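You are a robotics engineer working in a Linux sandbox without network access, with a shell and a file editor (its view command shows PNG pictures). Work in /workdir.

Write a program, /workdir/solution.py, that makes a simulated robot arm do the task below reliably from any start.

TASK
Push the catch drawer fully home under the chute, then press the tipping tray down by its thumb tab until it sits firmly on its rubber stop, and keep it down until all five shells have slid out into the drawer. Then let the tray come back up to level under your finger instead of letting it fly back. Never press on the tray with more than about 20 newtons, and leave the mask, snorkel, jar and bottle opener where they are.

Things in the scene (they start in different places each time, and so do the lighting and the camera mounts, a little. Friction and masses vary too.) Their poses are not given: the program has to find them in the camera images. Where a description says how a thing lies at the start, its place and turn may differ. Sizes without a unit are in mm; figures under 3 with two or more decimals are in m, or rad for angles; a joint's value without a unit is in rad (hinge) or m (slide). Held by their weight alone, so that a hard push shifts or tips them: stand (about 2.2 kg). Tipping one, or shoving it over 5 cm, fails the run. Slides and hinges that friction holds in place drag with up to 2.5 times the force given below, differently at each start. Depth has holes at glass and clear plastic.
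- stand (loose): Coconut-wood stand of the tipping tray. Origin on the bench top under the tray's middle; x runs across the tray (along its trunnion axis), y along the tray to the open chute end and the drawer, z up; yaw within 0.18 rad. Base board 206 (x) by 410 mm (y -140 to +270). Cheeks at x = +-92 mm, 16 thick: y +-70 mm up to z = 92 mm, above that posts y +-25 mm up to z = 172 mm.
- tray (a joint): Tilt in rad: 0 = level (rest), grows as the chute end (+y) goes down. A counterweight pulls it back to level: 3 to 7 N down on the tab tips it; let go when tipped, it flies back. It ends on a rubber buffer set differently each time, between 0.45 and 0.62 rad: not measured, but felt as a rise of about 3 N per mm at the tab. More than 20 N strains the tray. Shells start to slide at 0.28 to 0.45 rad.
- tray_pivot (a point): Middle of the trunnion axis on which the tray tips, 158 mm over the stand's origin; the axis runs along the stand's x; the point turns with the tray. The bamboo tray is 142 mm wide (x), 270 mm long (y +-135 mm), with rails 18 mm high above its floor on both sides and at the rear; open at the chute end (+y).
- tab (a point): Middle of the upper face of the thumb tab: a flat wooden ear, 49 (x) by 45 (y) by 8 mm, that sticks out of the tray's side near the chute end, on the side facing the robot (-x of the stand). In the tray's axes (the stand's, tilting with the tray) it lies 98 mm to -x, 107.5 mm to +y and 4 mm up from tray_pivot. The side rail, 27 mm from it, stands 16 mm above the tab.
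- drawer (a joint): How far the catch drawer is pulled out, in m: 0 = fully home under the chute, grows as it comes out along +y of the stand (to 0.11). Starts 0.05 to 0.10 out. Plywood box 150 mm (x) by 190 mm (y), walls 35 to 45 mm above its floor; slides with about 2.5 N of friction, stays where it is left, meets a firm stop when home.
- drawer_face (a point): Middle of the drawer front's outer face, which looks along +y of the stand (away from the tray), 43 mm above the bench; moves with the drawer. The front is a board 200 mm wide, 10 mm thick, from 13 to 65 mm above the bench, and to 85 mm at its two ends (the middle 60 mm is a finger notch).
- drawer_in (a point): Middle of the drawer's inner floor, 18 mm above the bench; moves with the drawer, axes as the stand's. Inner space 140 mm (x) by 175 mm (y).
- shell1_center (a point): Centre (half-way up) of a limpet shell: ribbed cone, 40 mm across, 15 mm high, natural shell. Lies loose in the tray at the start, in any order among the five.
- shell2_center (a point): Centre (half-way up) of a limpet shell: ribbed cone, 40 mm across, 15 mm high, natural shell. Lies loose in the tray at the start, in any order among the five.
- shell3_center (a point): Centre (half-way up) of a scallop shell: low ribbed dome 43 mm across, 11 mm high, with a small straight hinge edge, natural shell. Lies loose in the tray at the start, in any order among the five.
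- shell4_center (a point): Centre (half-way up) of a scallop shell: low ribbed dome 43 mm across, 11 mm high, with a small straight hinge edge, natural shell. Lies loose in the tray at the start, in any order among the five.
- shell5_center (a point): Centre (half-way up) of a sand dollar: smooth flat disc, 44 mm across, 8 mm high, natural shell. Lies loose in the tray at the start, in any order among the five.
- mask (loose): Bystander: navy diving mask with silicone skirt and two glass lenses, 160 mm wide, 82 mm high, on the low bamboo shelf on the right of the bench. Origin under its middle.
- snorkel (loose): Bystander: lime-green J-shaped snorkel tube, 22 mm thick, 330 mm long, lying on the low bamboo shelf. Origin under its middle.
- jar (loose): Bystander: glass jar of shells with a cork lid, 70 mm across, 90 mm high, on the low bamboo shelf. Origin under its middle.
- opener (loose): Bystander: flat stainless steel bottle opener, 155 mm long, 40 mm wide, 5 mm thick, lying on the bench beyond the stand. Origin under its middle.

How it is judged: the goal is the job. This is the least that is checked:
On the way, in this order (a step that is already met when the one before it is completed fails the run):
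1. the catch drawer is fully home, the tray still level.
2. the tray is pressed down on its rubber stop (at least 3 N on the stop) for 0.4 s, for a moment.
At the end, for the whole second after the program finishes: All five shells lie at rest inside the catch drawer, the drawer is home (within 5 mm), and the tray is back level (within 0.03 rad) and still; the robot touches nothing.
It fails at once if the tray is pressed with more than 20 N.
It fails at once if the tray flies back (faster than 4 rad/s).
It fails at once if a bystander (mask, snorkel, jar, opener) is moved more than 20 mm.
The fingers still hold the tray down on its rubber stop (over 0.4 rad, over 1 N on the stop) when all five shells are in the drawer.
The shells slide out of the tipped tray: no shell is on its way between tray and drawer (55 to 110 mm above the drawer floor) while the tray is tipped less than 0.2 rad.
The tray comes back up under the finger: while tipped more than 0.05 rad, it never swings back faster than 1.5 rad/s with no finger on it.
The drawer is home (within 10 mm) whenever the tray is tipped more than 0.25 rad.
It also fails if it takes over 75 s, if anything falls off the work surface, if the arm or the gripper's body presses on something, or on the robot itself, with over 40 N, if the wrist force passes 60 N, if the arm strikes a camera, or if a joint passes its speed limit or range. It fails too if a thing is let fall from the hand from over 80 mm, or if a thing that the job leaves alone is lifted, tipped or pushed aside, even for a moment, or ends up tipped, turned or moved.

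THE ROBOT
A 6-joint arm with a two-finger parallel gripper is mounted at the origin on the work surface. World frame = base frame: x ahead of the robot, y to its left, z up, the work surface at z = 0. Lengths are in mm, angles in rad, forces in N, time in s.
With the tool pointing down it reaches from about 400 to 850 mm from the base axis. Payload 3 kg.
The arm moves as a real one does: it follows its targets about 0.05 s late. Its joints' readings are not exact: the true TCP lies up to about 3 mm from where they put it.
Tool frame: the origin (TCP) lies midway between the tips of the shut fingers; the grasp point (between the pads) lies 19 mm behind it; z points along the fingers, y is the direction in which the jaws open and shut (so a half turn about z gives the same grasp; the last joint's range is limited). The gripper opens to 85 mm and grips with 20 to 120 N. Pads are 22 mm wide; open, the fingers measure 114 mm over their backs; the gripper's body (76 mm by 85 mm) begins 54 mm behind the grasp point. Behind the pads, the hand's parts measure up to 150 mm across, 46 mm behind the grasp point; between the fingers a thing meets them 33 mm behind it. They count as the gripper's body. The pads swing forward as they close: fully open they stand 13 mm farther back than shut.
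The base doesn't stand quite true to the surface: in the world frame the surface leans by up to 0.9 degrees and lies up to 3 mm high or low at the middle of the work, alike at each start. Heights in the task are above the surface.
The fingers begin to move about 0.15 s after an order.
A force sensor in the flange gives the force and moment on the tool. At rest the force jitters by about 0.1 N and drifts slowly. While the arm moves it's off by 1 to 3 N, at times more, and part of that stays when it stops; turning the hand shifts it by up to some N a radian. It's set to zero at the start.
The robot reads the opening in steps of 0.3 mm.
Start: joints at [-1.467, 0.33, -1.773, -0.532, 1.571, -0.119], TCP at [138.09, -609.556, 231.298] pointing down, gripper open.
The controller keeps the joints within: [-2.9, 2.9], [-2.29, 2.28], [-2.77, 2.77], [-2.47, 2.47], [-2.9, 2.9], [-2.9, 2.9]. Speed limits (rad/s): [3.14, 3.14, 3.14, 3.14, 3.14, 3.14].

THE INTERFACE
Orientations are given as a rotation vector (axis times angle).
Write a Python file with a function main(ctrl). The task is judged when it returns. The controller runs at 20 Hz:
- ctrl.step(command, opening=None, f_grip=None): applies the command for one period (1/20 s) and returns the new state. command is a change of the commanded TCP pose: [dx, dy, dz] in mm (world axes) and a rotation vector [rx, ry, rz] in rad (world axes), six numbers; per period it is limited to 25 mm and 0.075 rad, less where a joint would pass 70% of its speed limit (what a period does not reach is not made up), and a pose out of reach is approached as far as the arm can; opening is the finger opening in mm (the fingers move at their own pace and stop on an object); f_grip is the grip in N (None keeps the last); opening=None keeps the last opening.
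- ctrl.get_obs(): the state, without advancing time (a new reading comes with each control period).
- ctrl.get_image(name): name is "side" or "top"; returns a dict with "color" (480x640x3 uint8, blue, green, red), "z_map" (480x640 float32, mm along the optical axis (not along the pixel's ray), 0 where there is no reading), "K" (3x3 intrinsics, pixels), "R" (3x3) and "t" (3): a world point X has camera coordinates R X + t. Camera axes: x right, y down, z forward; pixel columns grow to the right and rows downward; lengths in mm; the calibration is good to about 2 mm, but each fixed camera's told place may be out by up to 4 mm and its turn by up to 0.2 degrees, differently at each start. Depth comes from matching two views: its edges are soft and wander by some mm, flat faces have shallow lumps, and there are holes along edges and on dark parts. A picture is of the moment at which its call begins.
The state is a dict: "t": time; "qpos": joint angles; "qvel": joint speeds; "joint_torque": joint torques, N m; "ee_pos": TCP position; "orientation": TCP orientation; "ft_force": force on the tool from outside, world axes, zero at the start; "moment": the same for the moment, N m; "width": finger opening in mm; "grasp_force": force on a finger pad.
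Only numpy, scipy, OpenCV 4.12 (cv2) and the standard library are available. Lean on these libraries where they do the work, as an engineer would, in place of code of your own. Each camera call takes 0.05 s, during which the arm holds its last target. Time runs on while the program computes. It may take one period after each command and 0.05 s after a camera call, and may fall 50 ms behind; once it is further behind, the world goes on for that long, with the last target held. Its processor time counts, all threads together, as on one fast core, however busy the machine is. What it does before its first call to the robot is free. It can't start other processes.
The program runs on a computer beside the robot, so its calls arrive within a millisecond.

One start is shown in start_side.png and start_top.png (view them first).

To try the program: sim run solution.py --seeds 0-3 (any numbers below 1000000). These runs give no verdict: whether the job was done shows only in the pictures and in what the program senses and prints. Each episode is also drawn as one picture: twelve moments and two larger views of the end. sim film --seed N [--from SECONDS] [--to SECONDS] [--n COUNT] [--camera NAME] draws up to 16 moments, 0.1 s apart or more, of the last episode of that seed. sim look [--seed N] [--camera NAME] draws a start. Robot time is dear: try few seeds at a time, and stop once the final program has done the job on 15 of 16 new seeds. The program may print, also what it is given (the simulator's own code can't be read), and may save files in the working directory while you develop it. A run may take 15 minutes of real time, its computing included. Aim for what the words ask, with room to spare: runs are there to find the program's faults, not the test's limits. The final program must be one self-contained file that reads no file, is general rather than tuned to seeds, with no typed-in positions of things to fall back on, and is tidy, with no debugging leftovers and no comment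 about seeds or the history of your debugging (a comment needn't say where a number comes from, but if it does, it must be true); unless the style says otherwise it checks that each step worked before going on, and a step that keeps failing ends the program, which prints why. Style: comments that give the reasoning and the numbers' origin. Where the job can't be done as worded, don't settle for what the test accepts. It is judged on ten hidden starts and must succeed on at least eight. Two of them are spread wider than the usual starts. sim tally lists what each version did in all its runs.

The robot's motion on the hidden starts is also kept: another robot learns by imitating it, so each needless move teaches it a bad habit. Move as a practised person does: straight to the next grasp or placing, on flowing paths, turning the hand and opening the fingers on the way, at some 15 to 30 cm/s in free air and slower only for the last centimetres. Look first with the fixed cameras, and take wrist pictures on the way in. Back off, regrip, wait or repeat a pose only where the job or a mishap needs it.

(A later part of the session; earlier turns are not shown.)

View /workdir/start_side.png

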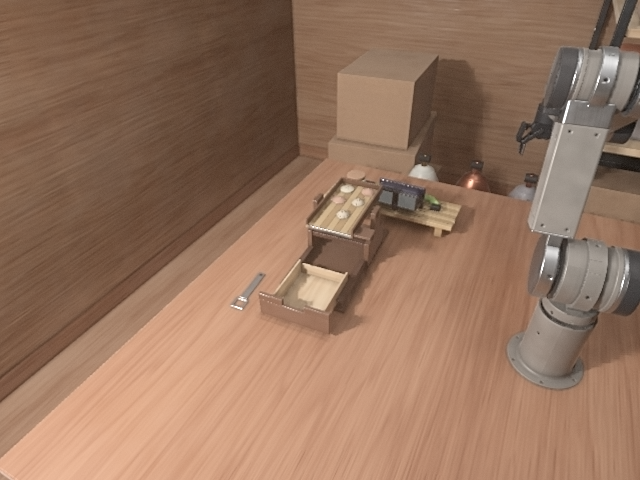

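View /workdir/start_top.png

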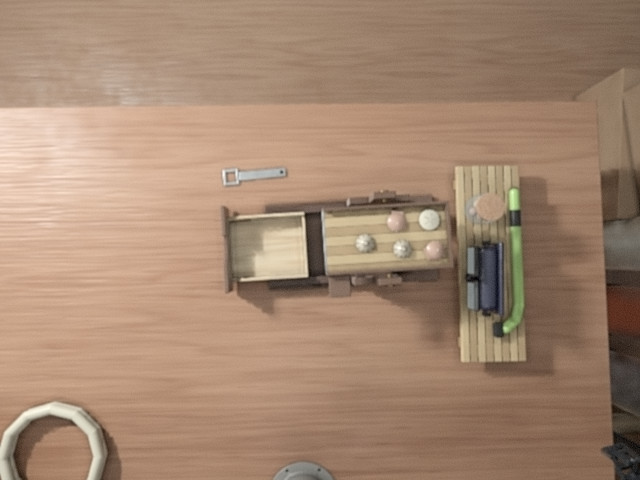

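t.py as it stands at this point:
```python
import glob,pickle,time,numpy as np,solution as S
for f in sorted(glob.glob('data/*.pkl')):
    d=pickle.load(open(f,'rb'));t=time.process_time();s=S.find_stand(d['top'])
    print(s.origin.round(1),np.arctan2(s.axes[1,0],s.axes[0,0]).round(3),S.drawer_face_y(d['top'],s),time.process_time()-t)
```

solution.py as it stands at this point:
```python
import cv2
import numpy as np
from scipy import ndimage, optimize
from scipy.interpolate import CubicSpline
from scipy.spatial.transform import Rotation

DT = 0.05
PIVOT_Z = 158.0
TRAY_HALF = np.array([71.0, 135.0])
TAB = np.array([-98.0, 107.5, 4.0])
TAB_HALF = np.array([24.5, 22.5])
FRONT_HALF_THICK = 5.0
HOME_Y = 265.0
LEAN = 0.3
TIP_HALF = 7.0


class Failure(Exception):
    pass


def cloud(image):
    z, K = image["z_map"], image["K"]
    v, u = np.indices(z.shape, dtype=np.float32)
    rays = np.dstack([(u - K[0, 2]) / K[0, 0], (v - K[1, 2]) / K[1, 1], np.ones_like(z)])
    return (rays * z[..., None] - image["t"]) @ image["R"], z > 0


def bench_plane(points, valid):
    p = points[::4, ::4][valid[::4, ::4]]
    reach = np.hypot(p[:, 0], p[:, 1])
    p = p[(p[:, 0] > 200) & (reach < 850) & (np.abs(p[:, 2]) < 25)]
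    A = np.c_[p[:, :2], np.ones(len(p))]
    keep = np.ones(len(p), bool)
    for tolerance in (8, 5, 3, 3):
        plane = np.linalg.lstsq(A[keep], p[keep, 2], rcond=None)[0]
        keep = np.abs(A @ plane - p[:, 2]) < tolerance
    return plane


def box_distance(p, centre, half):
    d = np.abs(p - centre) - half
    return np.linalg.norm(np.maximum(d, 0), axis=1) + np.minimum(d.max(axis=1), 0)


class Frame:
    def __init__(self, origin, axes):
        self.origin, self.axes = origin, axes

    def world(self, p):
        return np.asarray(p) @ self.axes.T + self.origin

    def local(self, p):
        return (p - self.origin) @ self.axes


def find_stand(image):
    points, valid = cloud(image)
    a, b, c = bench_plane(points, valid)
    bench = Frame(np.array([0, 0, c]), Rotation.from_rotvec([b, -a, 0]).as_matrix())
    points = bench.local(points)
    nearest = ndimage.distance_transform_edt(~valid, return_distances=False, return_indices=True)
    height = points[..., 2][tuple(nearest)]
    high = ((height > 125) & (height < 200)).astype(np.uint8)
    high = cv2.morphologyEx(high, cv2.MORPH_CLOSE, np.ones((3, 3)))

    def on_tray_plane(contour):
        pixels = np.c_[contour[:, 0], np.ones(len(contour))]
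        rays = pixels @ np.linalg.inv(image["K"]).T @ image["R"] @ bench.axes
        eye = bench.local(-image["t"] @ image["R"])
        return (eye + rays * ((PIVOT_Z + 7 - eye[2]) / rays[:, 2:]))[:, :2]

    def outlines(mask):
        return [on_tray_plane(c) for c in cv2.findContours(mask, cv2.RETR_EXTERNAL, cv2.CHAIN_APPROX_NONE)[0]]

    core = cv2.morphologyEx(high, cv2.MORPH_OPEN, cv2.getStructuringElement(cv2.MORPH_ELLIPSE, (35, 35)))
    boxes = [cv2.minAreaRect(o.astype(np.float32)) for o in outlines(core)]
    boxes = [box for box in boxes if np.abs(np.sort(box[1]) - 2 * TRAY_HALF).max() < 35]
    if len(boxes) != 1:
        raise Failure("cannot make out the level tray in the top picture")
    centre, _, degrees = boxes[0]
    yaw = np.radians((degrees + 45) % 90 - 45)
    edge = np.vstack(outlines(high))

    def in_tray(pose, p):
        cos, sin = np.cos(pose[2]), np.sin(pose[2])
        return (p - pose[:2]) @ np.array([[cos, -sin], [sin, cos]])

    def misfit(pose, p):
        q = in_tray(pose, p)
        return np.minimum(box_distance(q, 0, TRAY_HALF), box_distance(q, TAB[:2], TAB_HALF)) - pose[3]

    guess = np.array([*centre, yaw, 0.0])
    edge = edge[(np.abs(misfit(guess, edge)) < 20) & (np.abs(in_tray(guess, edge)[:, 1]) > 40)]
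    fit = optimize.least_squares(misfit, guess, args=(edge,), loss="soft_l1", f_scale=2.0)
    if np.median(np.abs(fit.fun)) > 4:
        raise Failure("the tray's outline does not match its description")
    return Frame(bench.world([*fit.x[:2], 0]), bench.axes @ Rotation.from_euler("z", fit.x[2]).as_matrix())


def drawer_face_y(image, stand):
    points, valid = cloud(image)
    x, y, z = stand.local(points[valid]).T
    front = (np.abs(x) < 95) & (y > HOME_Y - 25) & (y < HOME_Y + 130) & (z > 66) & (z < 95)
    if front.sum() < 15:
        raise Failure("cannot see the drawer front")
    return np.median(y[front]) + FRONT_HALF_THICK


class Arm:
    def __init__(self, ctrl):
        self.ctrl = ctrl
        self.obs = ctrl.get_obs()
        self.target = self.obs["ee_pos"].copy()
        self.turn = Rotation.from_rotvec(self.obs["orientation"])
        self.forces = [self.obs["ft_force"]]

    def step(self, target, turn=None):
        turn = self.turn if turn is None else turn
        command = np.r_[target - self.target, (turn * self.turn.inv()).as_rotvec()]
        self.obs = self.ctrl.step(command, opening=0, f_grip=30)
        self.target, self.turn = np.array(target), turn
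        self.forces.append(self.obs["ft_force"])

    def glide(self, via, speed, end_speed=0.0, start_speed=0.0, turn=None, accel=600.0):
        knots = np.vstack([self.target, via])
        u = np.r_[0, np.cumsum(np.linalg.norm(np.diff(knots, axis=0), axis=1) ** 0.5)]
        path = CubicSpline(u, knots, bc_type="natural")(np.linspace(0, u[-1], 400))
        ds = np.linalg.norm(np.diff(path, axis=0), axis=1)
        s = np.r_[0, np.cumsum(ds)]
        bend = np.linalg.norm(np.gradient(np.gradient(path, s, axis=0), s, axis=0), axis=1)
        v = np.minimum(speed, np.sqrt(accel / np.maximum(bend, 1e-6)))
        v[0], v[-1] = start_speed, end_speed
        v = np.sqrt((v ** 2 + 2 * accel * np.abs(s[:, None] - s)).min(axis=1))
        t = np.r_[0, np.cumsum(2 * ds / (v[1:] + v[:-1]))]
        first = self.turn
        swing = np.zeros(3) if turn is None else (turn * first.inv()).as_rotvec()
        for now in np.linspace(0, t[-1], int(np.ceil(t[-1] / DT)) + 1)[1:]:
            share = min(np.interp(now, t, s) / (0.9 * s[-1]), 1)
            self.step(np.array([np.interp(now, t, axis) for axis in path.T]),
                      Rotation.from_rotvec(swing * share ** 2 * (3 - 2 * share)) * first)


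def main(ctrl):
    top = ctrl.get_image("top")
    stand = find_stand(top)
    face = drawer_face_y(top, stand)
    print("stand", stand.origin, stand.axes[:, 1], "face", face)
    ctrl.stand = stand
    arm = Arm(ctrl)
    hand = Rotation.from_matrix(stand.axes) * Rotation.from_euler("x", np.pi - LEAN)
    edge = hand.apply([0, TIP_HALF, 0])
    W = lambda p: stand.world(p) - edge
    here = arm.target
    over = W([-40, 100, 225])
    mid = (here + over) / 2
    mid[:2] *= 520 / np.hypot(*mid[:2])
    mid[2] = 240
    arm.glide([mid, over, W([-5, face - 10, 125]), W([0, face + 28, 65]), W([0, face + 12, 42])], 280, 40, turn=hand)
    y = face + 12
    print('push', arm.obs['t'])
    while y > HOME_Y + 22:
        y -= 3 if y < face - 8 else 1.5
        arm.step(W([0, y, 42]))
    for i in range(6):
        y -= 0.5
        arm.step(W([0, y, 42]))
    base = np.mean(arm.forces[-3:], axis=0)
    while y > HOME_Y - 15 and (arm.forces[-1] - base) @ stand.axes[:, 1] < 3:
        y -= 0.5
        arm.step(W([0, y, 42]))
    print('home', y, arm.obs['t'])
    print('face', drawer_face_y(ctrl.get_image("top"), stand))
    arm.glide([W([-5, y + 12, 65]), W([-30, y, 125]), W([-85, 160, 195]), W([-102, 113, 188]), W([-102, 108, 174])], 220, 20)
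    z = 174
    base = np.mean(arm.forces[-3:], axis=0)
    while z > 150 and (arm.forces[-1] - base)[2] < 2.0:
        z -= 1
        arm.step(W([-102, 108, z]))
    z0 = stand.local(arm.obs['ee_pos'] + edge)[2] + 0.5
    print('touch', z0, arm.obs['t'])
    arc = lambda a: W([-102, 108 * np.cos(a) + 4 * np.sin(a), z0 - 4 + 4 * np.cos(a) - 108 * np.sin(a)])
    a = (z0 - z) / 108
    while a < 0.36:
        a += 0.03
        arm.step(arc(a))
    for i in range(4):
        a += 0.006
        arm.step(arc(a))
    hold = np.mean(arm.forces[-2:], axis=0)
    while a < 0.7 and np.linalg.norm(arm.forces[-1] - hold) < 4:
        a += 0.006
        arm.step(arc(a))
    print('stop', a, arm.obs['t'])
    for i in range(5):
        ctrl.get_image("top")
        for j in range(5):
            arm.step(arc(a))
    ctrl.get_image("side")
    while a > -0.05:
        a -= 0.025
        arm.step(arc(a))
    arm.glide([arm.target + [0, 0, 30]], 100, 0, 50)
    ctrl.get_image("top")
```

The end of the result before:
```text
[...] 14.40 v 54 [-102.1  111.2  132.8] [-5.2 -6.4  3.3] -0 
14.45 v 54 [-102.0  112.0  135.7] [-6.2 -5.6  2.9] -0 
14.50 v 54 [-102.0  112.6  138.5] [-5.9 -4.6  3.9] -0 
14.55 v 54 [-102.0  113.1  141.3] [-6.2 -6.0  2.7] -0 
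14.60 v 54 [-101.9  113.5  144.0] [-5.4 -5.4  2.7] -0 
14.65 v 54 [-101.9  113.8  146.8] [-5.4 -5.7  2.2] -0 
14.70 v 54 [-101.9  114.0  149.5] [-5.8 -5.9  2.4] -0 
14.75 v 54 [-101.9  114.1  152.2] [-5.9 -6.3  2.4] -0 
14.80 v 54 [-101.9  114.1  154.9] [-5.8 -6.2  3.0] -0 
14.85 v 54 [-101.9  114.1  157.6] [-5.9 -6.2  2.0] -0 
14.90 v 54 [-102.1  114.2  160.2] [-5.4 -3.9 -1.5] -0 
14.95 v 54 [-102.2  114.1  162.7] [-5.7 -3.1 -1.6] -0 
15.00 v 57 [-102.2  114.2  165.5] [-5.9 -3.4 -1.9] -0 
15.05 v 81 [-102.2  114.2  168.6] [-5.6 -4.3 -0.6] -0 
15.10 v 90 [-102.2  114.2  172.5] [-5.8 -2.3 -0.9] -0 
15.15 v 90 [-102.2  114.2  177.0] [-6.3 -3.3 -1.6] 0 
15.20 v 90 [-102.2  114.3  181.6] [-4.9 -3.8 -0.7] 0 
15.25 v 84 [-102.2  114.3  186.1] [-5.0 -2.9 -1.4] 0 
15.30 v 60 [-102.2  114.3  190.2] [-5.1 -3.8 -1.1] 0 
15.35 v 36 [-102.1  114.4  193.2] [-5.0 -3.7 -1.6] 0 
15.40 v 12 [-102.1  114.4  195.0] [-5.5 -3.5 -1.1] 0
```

```bash
cd /workdir; sim film --seed 0 --from 10.8 --to 12.3 --n 16 --camera top; cat > k.py <<'E'
import sys,pickle,numpy as np,cv2
L,I=pickle.load(open('logs/%s.pkl'%sys.argv[1],'rb'))
print([(t,n) for t,n,_ in I])
f=lambda i:cv2.resize(I[i][2]['color'][140:380,150:450],None,fx=2.5,fy=2.5,interpolation=cv2.INTER_CUBIC)
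cv2.imwrite('pics/a.png',np.vstack([np.hstack([f(1),f(2)]),np.hstack([f(-2),f(-1)])]))
E
python3 k.py 46690
```

View /workdir/pics/a.png

```text
picture: /workdir/pics/part_0_0.png
[(0.0, 'top'), (7.6, 'top'), (12.2, 'top'), (12.5, 'top'), (12.8, 'top'), (13.1, 'top'), (13.4, 'top'), (13.7, 'side'), (15.4, 'top')]
```

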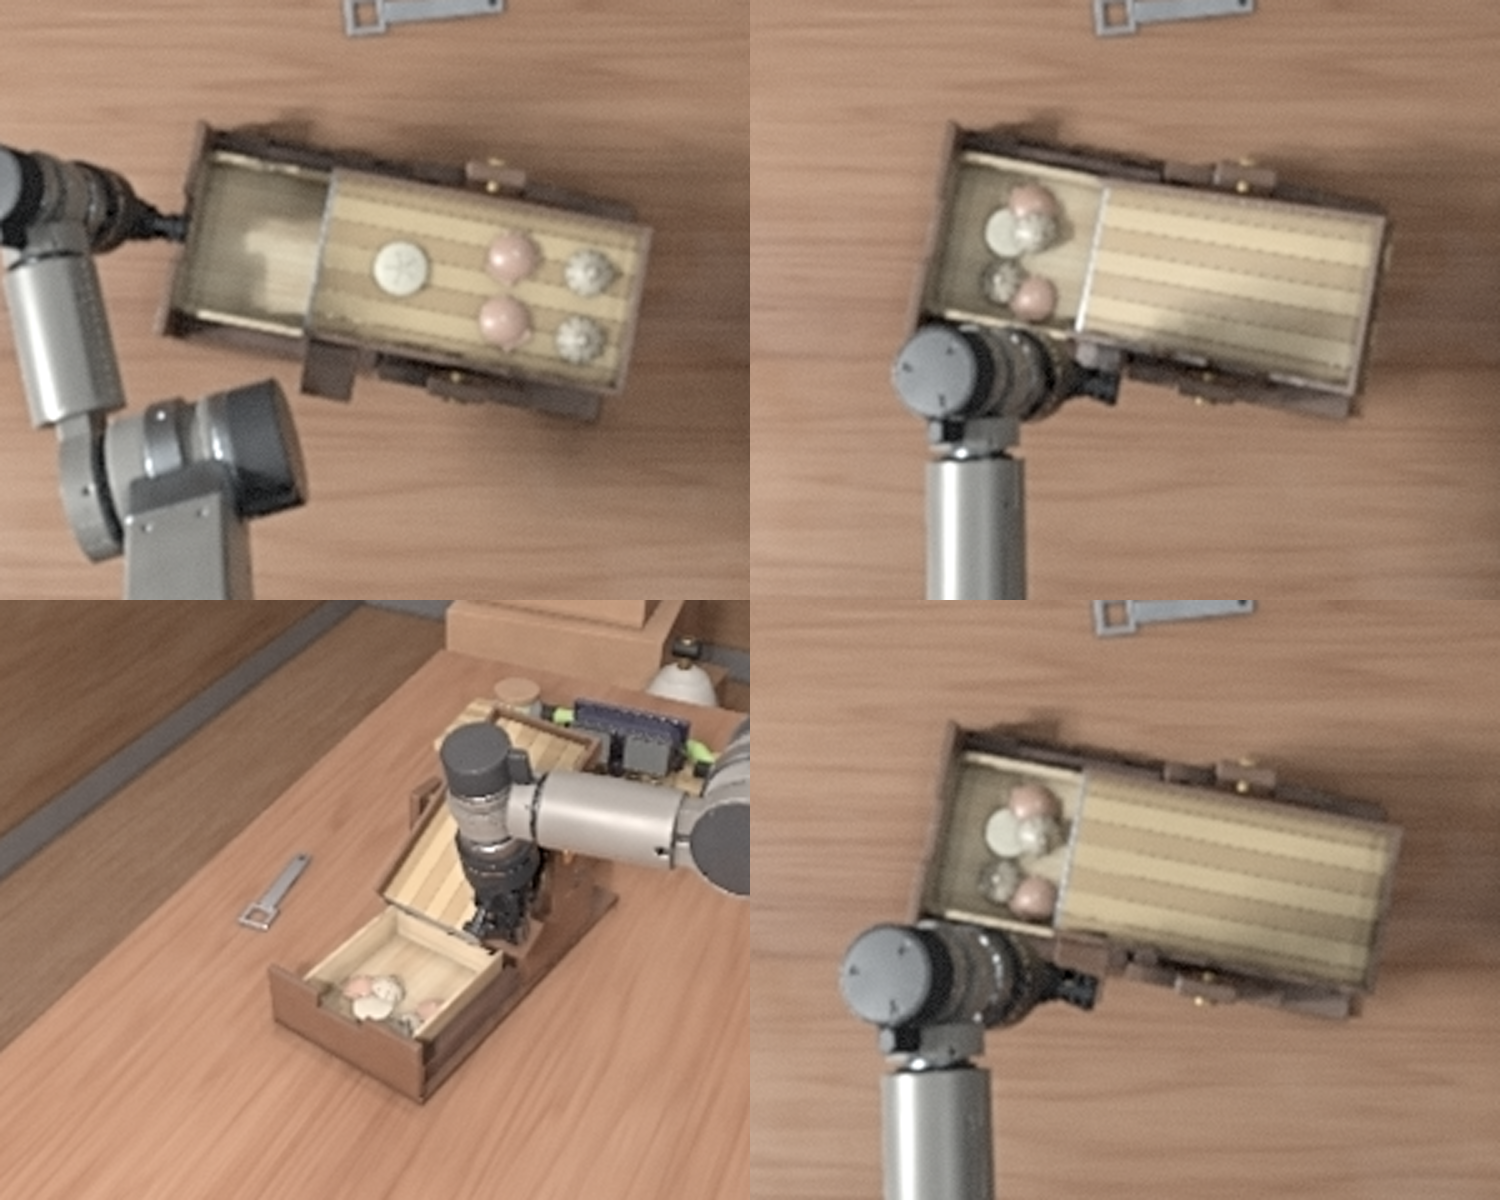

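View /workdir/pics/part_0_0.png

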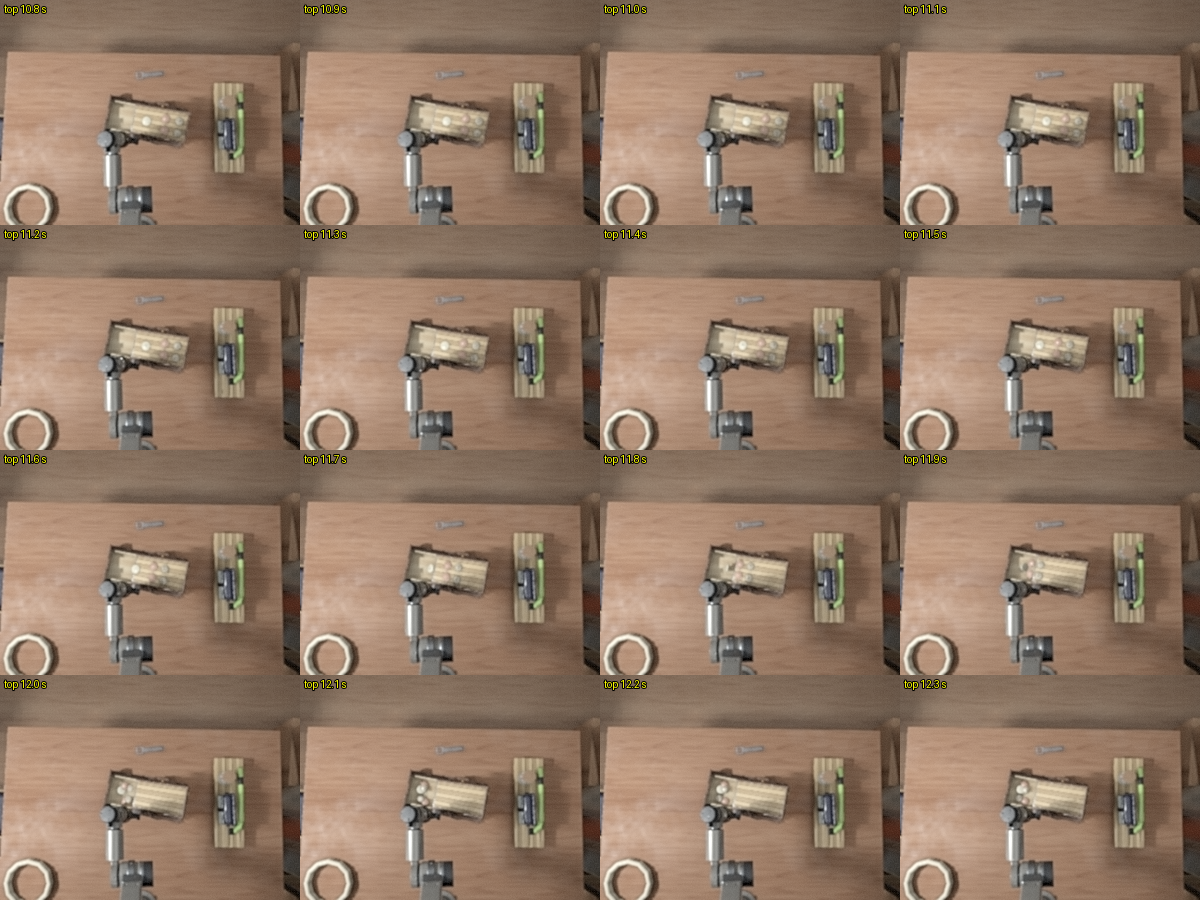

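```bash
cd /workdir; cat > solution.py <<'E'
"""Push the catch drawer home, tip the shells into it, and ease the tray back to level.

The top camera finds the stand to within some mm; touch then fixes what matters more
closely (the drawer's stop, the tab's height, the rubber stop). Everything is done with
the tips of the shut fingers, in one hand orientation.

Units are mm, rad, N and s. Points are in the stand's frame (x across the tray, y towards
the drawer, z up from the bench) unless they are called world points.
"""
import cv2
import numpy as np
from scipy import ndimage, optimize
from scipy.interpolate import CubicSpline
from scipy.spatial.transform import Rotation

DT = 0.05                                   # control period

# Sizes from the task description.
PIVOT = np.array([0.0, 0.0, 158.0])
TRAY_HALF = np.array([71.0, 135.0])
TAB = np.array([-98.0, 107.5, 4.0])         # middle of its upper face, from the pivot
TAB_HALF = np.array([24.5, 22.5])
FACE_Z = 43.0                               # middle of the drawer front
FRONT_THICKNESS = 10.0
STOP_RANGE = (0.45, 0.62)                   # tilts between which the rubber stop lies

# The description does not say where on the stand the drawer front is when home; this was
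# measured in trial runs. It only tells where to slow down and what to expect: the stop
# itself is felt.
HOME_Y = 272.0

# The hand leans towards +y by about half the tray's swing. The fingertips then lead when
# they push the drawer, stay within 0.3 rad of square to the tab, keep the knuckles away
# from the stand's post, and the wrist leaves the top camera a view of the tray.
LEAN = 0.3
TIP_HALF = 7.0                              # half thickness of the shut fingertips (estimate)
# Where the TCP sits on the tab: a little outboard of the middle, for room beside the rail
# and for a longer lever, but with both fingertips still on the wood.
PRESS = TAB + [-3.0, 8.0, 0.0]

# Force on the rubber stop, on top of the 3 to 7 N that tip the tray: twice the 3 N that
# count as firm, and in all some 13 N at most, against the limit of 20 N.
FIRM = 6.0
# Rise in force per mm of commanded travel into the stop, as felt in trial runs; the
# description's 3 N per mm would make the press overshoot.
STOP_STIFFNESS = 5.5

FREE_SPEED = 280.0                          # mm/s in free air
ACCEL = 600.0                               # mm/s^2, along and across a path
ATTEMPTS = 3


class Failure(Exception):
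    """A step did not work; the message says why."""


class Frame:
    """A pose in the world: an origin, and axes as the columns of a matrix."""

    def __init__(self, origin, axes):
        self.origin, self.axes = origin, axes

    def world(self, p):
        return np.asarray(p) @ self.axes.T + self.origin

    def local(self, p):
        return (p - self.origin) @ self.axes

    def shifted(self, offset):
        return Frame(self.world(offset), self.axes)


def on_tray(p, tilt):
    """Stand coordinates of points given in the tray's axes, from its pivot."""
    return PIVOT + np.asarray(p) @ Rotation.from_euler("x", -tilt).as_matrix().T


# ------------------------------------------------------------------------------ seeing

def cloud(image):
    """World point of every pixel, and which pixels have a depth reading."""
    z, K = image["z_map"], image["K"]
    v, u = np.indices(z.shape, dtype=np.float32)
    camera = np.dstack([(u - K[0, 2]) / K[0, 0] * z, (v - K[1, 2]) / K[1, 1] * z, z])
    return (camera - image["t"]) @ image["R"], z > 0


def fit_plane(p):
    """(a, b, c) of z = a x + b y + c, shedding outliers down to the depth's lumps."""
    A = np.c_[p[:, :2], np.ones(len(p))]
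    keep = np.ones(len(p), bool)
    for tolerance in (12, 8, 5, 3, 3):
        plane = np.linalg.lstsq(A[keep], p[keep, 2], rcond=None)[0]
        keep = np.abs(A @ plane - p[:, 2]) < tolerance
    return plane


def box_distance(p, centre, half):
    """Signed distance of 2-D points from the outline of an upright rectangle."""
    d = np.abs(p - centre) - half
    return np.linalg.norm(np.maximum(d, 0), axis=1) + np.minimum(d.max(axis=1), 0)


def find_stand(image):
    """The stand's frame, from the outline of the level tray and its tab in the depth."""
    points, valid = cloud(image)
    # The bench leans a little in the world frame; fit it within the arm's reach.
    p = points[::4, ::4][valid[::4, ::4]]
    a, b, c = fit_plane(p[(p[:, 0] > 200) & (np.hypot(p[:, 0], p[:, 1]) < 850) & (np.abs(p[:, 2]) < 25)])
    bench = Frame(np.array([0, 0, c]), Rotation.from_rotvec([b, -a, 0]).as_matrix())

    # Holes run along depth edges: the nearest reading splits them down the middle.
    nearest = ndimage.distance_transform_edt(~valid, return_distances=False, return_indices=True)
    height = bench.local(points)[..., 2][tuple(nearest)]
    high = (np.abs(height - PIVOT[2]) < 38).astype(np.uint8)
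    high = cv2.morphologyEx(high, cv2.MORPH_CLOSE, np.ones((3, 3)))

    def outlines(mask):
        """Blob outlines in bench x, y. Depth is poor at edges, so the pixels' rays are cut
        with the plane half-way up the rails instead."""
        eye = bench.local(-image["t"] @ image["R"])
        to_ray = np.linalg.inv(image["K"]).T @ image["R"] @ bench.axes
        for contour in cv2.findContours(mask, cv2.RETR_EXTERNAL, cv2.CHAIN_APPROX_NONE)[0]:
            rays = np.c_[contour[:, 0], np.ones(len(contour))] @ to_ray
            yield (eye + rays * (PIVOT[2] + 9 - eye[2]) / rays[:, 2:])[:, :2]

    # First guess: a disc half as wide as the tray (2 mm per pixel) wipes out the tab, the
    # posts and the bystanders, and leaves one rectangle of the tray's size.
    core = cv2.morphologyEx(high, cv2.MORPH_OPEN, cv2.getStructuringElement(cv2.MORPH_ELLIPSE, (35, 35)))
    boxes = [cv2.minAreaRect(outline.astype(np.float32)) for outline in outlines(core)]
    boxes = [box for box in boxes if np.abs(np.sort(box[1]) - 2 * TRAY_HALF).max() < 35]
    if len(boxes) != 1:
        raise Failure("cannot make out the level tray in the top picture")
    centre, _, degrees = boxes[0]
    # x, y, yaw (small, by the description) and how far the soft edges swell the outline.
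    guess = np.array([*centre, np.radians((degrees + 45) % 90 - 45), 0.0])

    def in_tray(pose, p):
        cos, sin = np.cos(pose[2]), np.sin(pose[2])
        return (p - pose[:2]) @ np.array([[cos, -sin], [sin, cos]])

    def misfit(pose, p):
        q = in_tray(pose, p)
        return np.minimum(box_distance(q, 0, TRAY_HALF), box_distance(q, TAB[:2], TAB_HALF)) - pose[3]

    # The posts (y within 25 mm) are as high as the tray and blur into it: leave them out.
    edge = np.vstack(list(outlines(high)))
    edge = edge[(np.abs(misfit(guess, edge)) < 20) & (np.abs(in_tray(guess, edge)[:, 1]) > 40)]
    fit = optimize.least_squares(misfit, guess, args=(edge,), loss="soft_l1", f_scale=2.0)
    if np.median(np.abs(fit.fun)) > 4:
        raise Failure("the tray's outline does not match its description")
    x, y, yaw, _ = fit.x
    return Frame(bench.world([x, y, 0]), bench.axes @ Rotation.from_euler("z", yaw).as_matrix())


def points_on_stand(image, stand):
    points, valid = cloud(image)
    return stand.local(points[valid])


def drawer_out(image, stand):
    """How far the drawer is out. Only the two ends of its front (85 mm high) rise above
    its walls; the notch between them is left out, as the fingers may be there."""
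    x, y, z = points_on_stand(image, stand).T
    ends = (np.abs(np.abs(x) - 68) < 32) & (np.abs(y - HOME_Y - 50) < 80) & (z > 63) & (z < 95)
    if ends.sum() < 15:
        raise Failure("cannot see the drawer front")
    return np.median(y[ends]) + FRONT_THICKNESS / 2 - HOME_Y


def tray_tilt(image, stand):
    """The tray's tilt, from a plane through the middle of its floor."""
    p = points_on_stand(image, stand) - PIVOT
    # A floor point at y lies at most |y| tan(0.62) = 0.72 |y| above or below the pivot.
    p = p[(np.abs(p[:, 0]) < 50) & (np.abs(p[:, 1]) < 90) & (np.abs(p[:, 2]) < 0.72 * np.abs(p[:, 1]) + 15)]
    if len(p) < 500:
        raise Failure("cannot see the tray's floor")
    return -np.arctan(fit_plane(p)[1])


def shell_contrast(image, stand, tilt):
    """How much the most shell-like spot on the tray's floor stands out.

    Bamboo is yellow; the shells are white, grey or pink. The floor is resampled at 2 mm,
    and each spot is compared with the rest of its own slat, which cancels the stripes and
    the colour of the light.
    """
    x, y = np.meshgrid(np.arange(-54, 55, 2.0), np.arange(-120, 125, 2.0), indexing="ij")
    floor = stand.world(on_tray(np.dstack([x, y, np.full_like(x, 4.0)]), tilt))
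    pixels = (floor @ image["R"].T + image["t"]) @ image["K"].T
    patch = cv2.remap(image["color"], (pixels[..., :2] / pixels[..., 2:]).astype(np.float32), None, cv2.INTER_LINEAR)
    blue, green, _ = cv2.split(cv2.GaussianBlur(patch.astype(np.float32), (0, 0), 1.5))
    yellow = (green - blue) / (green + blue + 1)
    bamboo = np.percentile(yellow, 70, axis=1, keepdims=True)
    return cv2.blur((bamboo - yellow) / np.median(bamboo), (11, 11)).max()


# ------------------------------------------------------------------------------ moving

class Arm:
    """Sends absolute world targets for the TCP, with the fingers shut."""

    def __init__(self, ctrl):
        self.ctrl = ctrl
        obs = ctrl.get_obs()
        self.target = self.position = obs["ee_pos"]
        self.turn = Rotation.from_rotvec(obs["orientation"])
        self.forces = [obs["ft_force"]]

    def step(self, target, turn=None):
        turn = self.turn if turn is None else turn
        command = np.r_[target - self.target, (turn * self.turn.inv()).as_rotvec()]
        obs = self.ctrl.step(command, opening=0, f_grip=30)
        self.target, self.turn, self.position = target, turn, obs["ee_pos"]
        self.forces.append(obs["ft_force"])

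    def recent_force(self):
        """The force just before the last two readings. The sensor is off by some N after a
        move, so every touch is judged against such a fresh zero."""
        return np.median(self.forces[-10:-2], axis=0)

    def glide(self, via, start_speed=0.0, end_speed=0.0, turn=None):
        """One flowing move through the world points `via`, turning the hand on the way."""
        knots = np.vstack([self.target, via])
        # Knots spaced by the root of their distance keep the spline from looping.
        u = np.r_[0, np.cumsum(np.linalg.norm(np.diff(knots, axis=0), axis=1) ** 0.5)]
        path = CubicSpline(u, knots, bc_type="natural")(np.linspace(0, u[-1], 300))
        ds = np.linalg.norm(np.diff(path, axis=0), axis=1)
        s = np.r_[0, np.cumsum(ds)]
        bend = np.linalg.norm(np.gradient(np.gradient(path, s, axis=0), s, axis=0), axis=1)
        limit = np.minimum(FREE_SPEED, np.sqrt(ACCEL / np.maximum(bend, 1e-6)))
        limit[0], limit[-1] = start_speed, end_speed
        # The fastest speed from which every limit, ahead or behind, is met with ACCEL.
        speed = np.sqrt((limit ** 2 + 2 * ACCEL * np.abs(s[:, None] - s)).min(axis=1))
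        t = np.r_[0, np.cumsum(2 * ds / (speed[1:] + speed[:-1]))]
        first = self.turn
        swing = np.zeros(3) if turn is None else (turn * first.inv()).as_rotvec()
        for now in np.linspace(0, t[-1], int(np.ceil(t[-1] / DT)) + 1)[1:]:
            share = min(np.interp(now, t, s) / (0.9 * s[-1]), 1)
            self.step(np.array([np.interp(now, t, axis) for axis in path.T]),
                      Rotation.from_rotvec(swing * share ** 2 * (3 - 2 * share)) * first)


# ------------------------------------------------------------------------------ the job

class Job:
    def __init__(self, ctrl):
        self.ctrl = ctrl
        picture = ctrl.get_image("top")
        self.seen = find_stand(picture)     # the stand as the camera has it, for pictures
        self.stand = self.seen              # the stand as corrected by touch, for moves
        self.out = drawer_out(picture, self.seen)
        self.arm = Arm(ctrl)
        self.tilt = 0.0                     # the tilt that the finger is told to hold
        self.no_touch = np.zeros(3)         # the force reading with the finger in the air

    def close_drawer(self):
        """Swing over the tray, drop in behind the drawer front and push it home."""
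        arm, world = self.arm, self.stand.world
        lead = TIP_HALF * np.cos(LEAN)      # the fingertip's edge that pushes leads the TCP
        home = HOME_Y + lead
        y = home + self.out
        # 50 mm over the tray's rails, then over the notch. The first via point bows the
        # path round the robot's base, which a straight line would pass too closely.
        over_tray = world([-40, 100, 228])
        bow = (arm.target + over_tray) / 2
        bow[:2] *= np.hypot(*over_tray[:2]) / np.hypot(*bow[:2])
        bow[2] += 10
        hand = Rotation.from_matrix(self.stand.axes) * Rotation.from_euler("x", np.pi - LEAN)
        arm.glide([bow, over_tray, world([-5, y - 10, 125]), world([0, y + 26, 66]), world([0, y + 12, FACE_Z])],
                  end_speed=50, turn=hand)

        no_touch = arm.recent_force()
        first_y = y = y + 12
        for _ in range(ATTEMPTS):
            y = self.push_to_stop(y, first_y, home, no_touch)
            felt = self.stand.local(arm.position)[1] - home
            self.out = drawer_out(self.ctrl.get_image("top"), self.seen)
            print(f"drawer: stop felt {felt:+.1f} mm and seen {self.out:+.1f} mm from home")
            if abs(self.out) < 6:           # the camera places the front to about 3 mm
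                # The stop tells where the stand is along y in the arm's own terms.
                self.stand = self.stand.shifted([0, felt, 0])
                return
        raise Failure(f"the drawer stays {self.out:.0f} mm from home")

    def push_to_stop(self, y, first_y, home, no_touch):
        """Push along -y until the force jumps; returns the y reached."""
        arm, outward = self.arm, self.stand.axes[:, 1]
        while y > home - 20:
            # Meet the front at 50 mm/s, speed up, and reach the stop at 12 mm/s, so as not
            # to shove the loose stand. The 4 mm allow for the camera's error.
            speed = min(50 + 3 * max(first_y - y - 16, 0), 110, 12 + 4 * max(y - home - 4, 0))
            y -= speed * DT
            arm.step(self.stand.world([0, y, FACE_Z]))
            at_stop = y < home + 20 and (arm.forces[-1] - arm.recent_force()) @ outward > 3
            jammed = (arm.forces[-1] - no_touch) @ outward > 13    # twice the worst friction
            if at_stop or jammed:
                break
        return y

    def finger_on_tab(self, tilt):
        """The TCP that holds the tray at `tilt`. The flat fingertips rock on the tab from
        one edge to the other, which holds their middle a little off the wood."""
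        return on_tray(PRESS + [0, 0, TIP_HALF * abs(np.sin(tilt - LEAN))], tilt)

    def touch_tab(self):
        """Curve from the drawer to the tab and come down until it is felt."""
        arm, world = self.arm, self.stand.world
        y = self.stand.local(arm.target)[1]
        spot = self.finger_on_tab(0.0)
        # Off the front first, then up past its 85 mm ends and round the tray's corner.
        arm.glide(world([[0, y + 12, FACE_Z + 14], [-28, y + 2, 122], spot + [12, 50, 32],
                         spot + [0, 7, 25], spot + [0, 0, 11]]), end_speed=25)
        self.no_touch = arm.recent_force()
        heights = [self.stand.local(arm.position)[2]]
        for above in np.arange(11, -14, -25 * DT)[1:]:
            arm.step(world(spot + [0, 0, above]))
            heights.append(self.stand.local(arm.position)[2])
            # Two readings in a row over half the least tipping force: noise gives only one.
            if len(heights) > 2 and all((f - self.no_touch)[2] > 1.5 for f in arm.forces[-2:]):
                error = (heights[-3] + heights[-2]) / 2 - spot[2]
                self.stand = self.stand.shifted([0, 0, error])
                self.tilt = (error - above) / PRESS[1]
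                print(f"tab: felt {error:+.1f} mm from the height seen")
                return
        arm.glide([world(spot + [0, 0, 30])])
        raise Failure("felt no tab where the camera showed it")

    def swing(self, change):
        """Move the finger on along the tab's arc; returns the force square to the tab."""
        self.tilt += change
        self.arm.step(self.stand.world(self.finger_on_tab(self.tilt)))
        normal = self.stand.axes @ [0, np.sin(self.tilt), np.cos(self.tilt)]
        return (self.arm.forces[-1] - self.no_touch) @ normal

    def press_to_stop(self):
        """Tip the tray until the stop is felt; returns the force that tipping alone takes
        and the last step made."""
        feel_rate = 0.19                    # rad/s
        rate, forces = 0.2, []
        while self.tilt < STOP_RANGE[1] + 0.08:
            room = max(STOP_RANGE[0] - 0.04 - self.tilt, 0)
            rate = min(rate + 4 * DT, 0.9, np.sqrt(feel_rate ** 2 + 2 * 3 * room))
            forces.append(self.swing(rate * DT))
            tipping = np.median(forces[-10:-1] or forces)
            if forces[-1] > 12 or (self.tilt > STOP_RANGE[0] - 0.04 and forces[-1] > tipping + 2):
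                return tipping, rate * DT
        raise Failure("felt no rubber stop")

    def hold(self, tipping, change):
        pass

    def empty_tray(self):
        tipping, change = self.press_to_stop()
        per_rad = STOP_STIFFNESS * PRESS[1]
        normal = self.stand.axes @ [0, np.sin(self.tilt), np.cos(self.tilt)]
        force = (self.arm.forces[-1] - self.no_touch) @ normal
        for i in range(24):
            missing = FIRM - (force - tipping) - 0.7 * per_rad * change
            change = 0.0 if abs(missing) < 1 else np.clip(0.7 * missing / per_rad, -0.012, 0.006)
            force = self.swing(change)
            if i % 6 == 5:
                picture = self.ctrl.get_image("top")
                tilt = tray_tilt(picture, self.seen)
                print(f"hold {self.tilt:.3f} seen {tilt:.3f} tipping {tipping:.1f} force {force:.1f} shell {shell_contrast(picture, self.seen, tilt):.2f}")

    def ease_up(self):
        rate = 0.0
        while self.tilt > -0.03:
            rate = min(rate + 2 * DT, 0.7, 0.3 + 3 * max(self.tilt - 0.02, 0))
            self.swing(-rate * DT)
        self.arm.glide([self.arm.target + [0, 0, 25]], start_speed=rate * PRESS[1])


def main(ctrl):
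    job = Job(ctrl)
    print(job.seen.origin.round(), job.seen.axes[1, 0].round(2), job.out)
    job.close_drawer()
    job.touch_tab()
    job.empty_tray()
    job.ease_up()
    picture = ctrl.get_image("top")
    print(tray_tilt(picture, job.seen), drawer_out(picture, job.seen), shell_contrast(picture, job.seen, 0))
E
cat > t.py <<'E'
import glob,pickle,time,numpy as np,solution as S
for f in sorted(glob.glob('data/*.pkl')):
    d=pickle.load(open(f,'rb'));im=d['top'];s=S.find_stand(im)
    print(s.origin.round(1),S.drawer_out(im,s),S.tray_tilt(im,s),S.shell_contrast(im,s,0))
for f in sorted(glob.glob('logs/*.pkl')):
    L,I=pickle.load(open(f,'rb'));s=S.find_stand(I[0][2])
    for t,n,im in I:
        if n=='top':
            a=S.tray_tilt(im,s);print(f,t,round(a,3),round(S.shell_contrast(im,s,a),2))
E
python3 t.py; cat solution.py wrap.py > dev.py && sim run dev.py --seeds 2-4
```

```text
[562.4 -85.5   4.3] 88.39821866633429 -0.007853993631835412 0.6125017
[ 611.3 -139.    -2.7] 62.467642516731985 -0.0008908401134138978 0.6082704
[601.   -8.9  -1. ] 63.323692022322575 -0.008711579862530317 0.59563965
[543.5 -59.4  -1.5] 81.37168993808024 0.002787585464422899 0.6052085
[ 511.5 -147.6   -4.5] 79.89637243397055 0.0023324932677992517 0.61677057
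[552.8   7.7   0.8] 51.98910415784803 -0.005797448375325996 0.6001745
logs/46690.pkl 0.0 -0.009 0.61
logs/46690.pkl 7.6 -0.0 0.61
logs/46690.pkl 12.2 0.483 0.18
logs/46690.pkl 12.5 0.496 0.19
logs/46690.pkl 12.8 0.49 0.17
logs/46690.pkl 13.1 0.489 0.18
logs/46690.pkl 13.4 0.487 0.18
logs/46690.pkl 15.4 -0.005 0.06
seed 2: ran (14.0 s)
  peaks (forces smoothed over 0.04 s; joint_speed as a share of its limit): {'wrist_N': 12.24, 'joint_speed': 0.24}
  printed:
    [544. -59.  -1.] -0.16 81.45511210616002
    drawer: stop felt +3.4 mm and seen +3.6 mm from home
    tab: felt +0.1 mm from the height seen
    hold 0.547 seen 0.504 tipping 5.0 force 11.5 shell 0.75
    hold 0.547 seen 0.504 tipping 5.0 force 11.3 shell 0.76
    hold 0.547 seen 0.504 tipping 5.0 force 11.4 shell 0.75
    hold 0.547 seen 0.507 tipping 5.0 force 11.3 shell 0.74
    -0.003980851232891931 3.5247274902506547 0.06858481
    log 12272
seed 3: ran (13.93 s, 0.08 s of it while the program computed)
  peaks (forces smoothed over 0.04 s; joint_speed as a share of its limit): {'wrist_N': 14.19, 'joint_speed': 0.24}
  printed:
    [ 611. -139.   -3.] 0.13 62.6623130306333
    drawer: stop felt +3.3 mm and seen -0.3 mm from home
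    tab: felt +1.0 mm from the height seen
    hold 0.550 seen 0.522 tipping 5.0 force 14.6 shell 0.34
    hold 0.539 seen 0.528 tipping 5.0 force 10.8 shell 0.30
    hold 0.539 seen 0.528 tipping 5.0 force 10.9 shell 0.30
    hold 0.539 seen 0.525 tipping 5.0 force 10.7 shell 0.31
    -0.019104297203734126 -1.0549522662272466 0.030938566
    log 49860
seed 4: ran (13.95 s)
  peaks (forces smoothed over 0.04 s; joint_speed as a share of its limit): {'wrist_N': 16.11, 'joint_speed': 0.25}
  printed:
    [ 511. -148.   -5.] -0.16 80.30356299259756
    drawer: stop felt +2.7 mm and seen +1.8 mm from home
    tab: felt +2.3 mm from the height seen
    hold 0.579 seen 0.553 tipping 5.4 force 14.4 shell 0.34
    hold 0.566 seen 0.553 tipping 5.4 force 12.9 shell 0.35
    hold 0.563 seen 0.558 tipping 5.4 force 11.4 shell 0.35
    hold 0.563 seen 0.552 tipping 5.4 force 11.7 shell 0.35
    0.005542278052330573 1.2424139677962103 0.02498243
    log 32277
seed 2 drawn, picture: /workdir/pics/film_10_2.png
seed 3 drawn, picture: /workdir/pics/film_10_3.png
seed 4 drawn, picture: /workdir/pics/film_10_4.png
3 run
```

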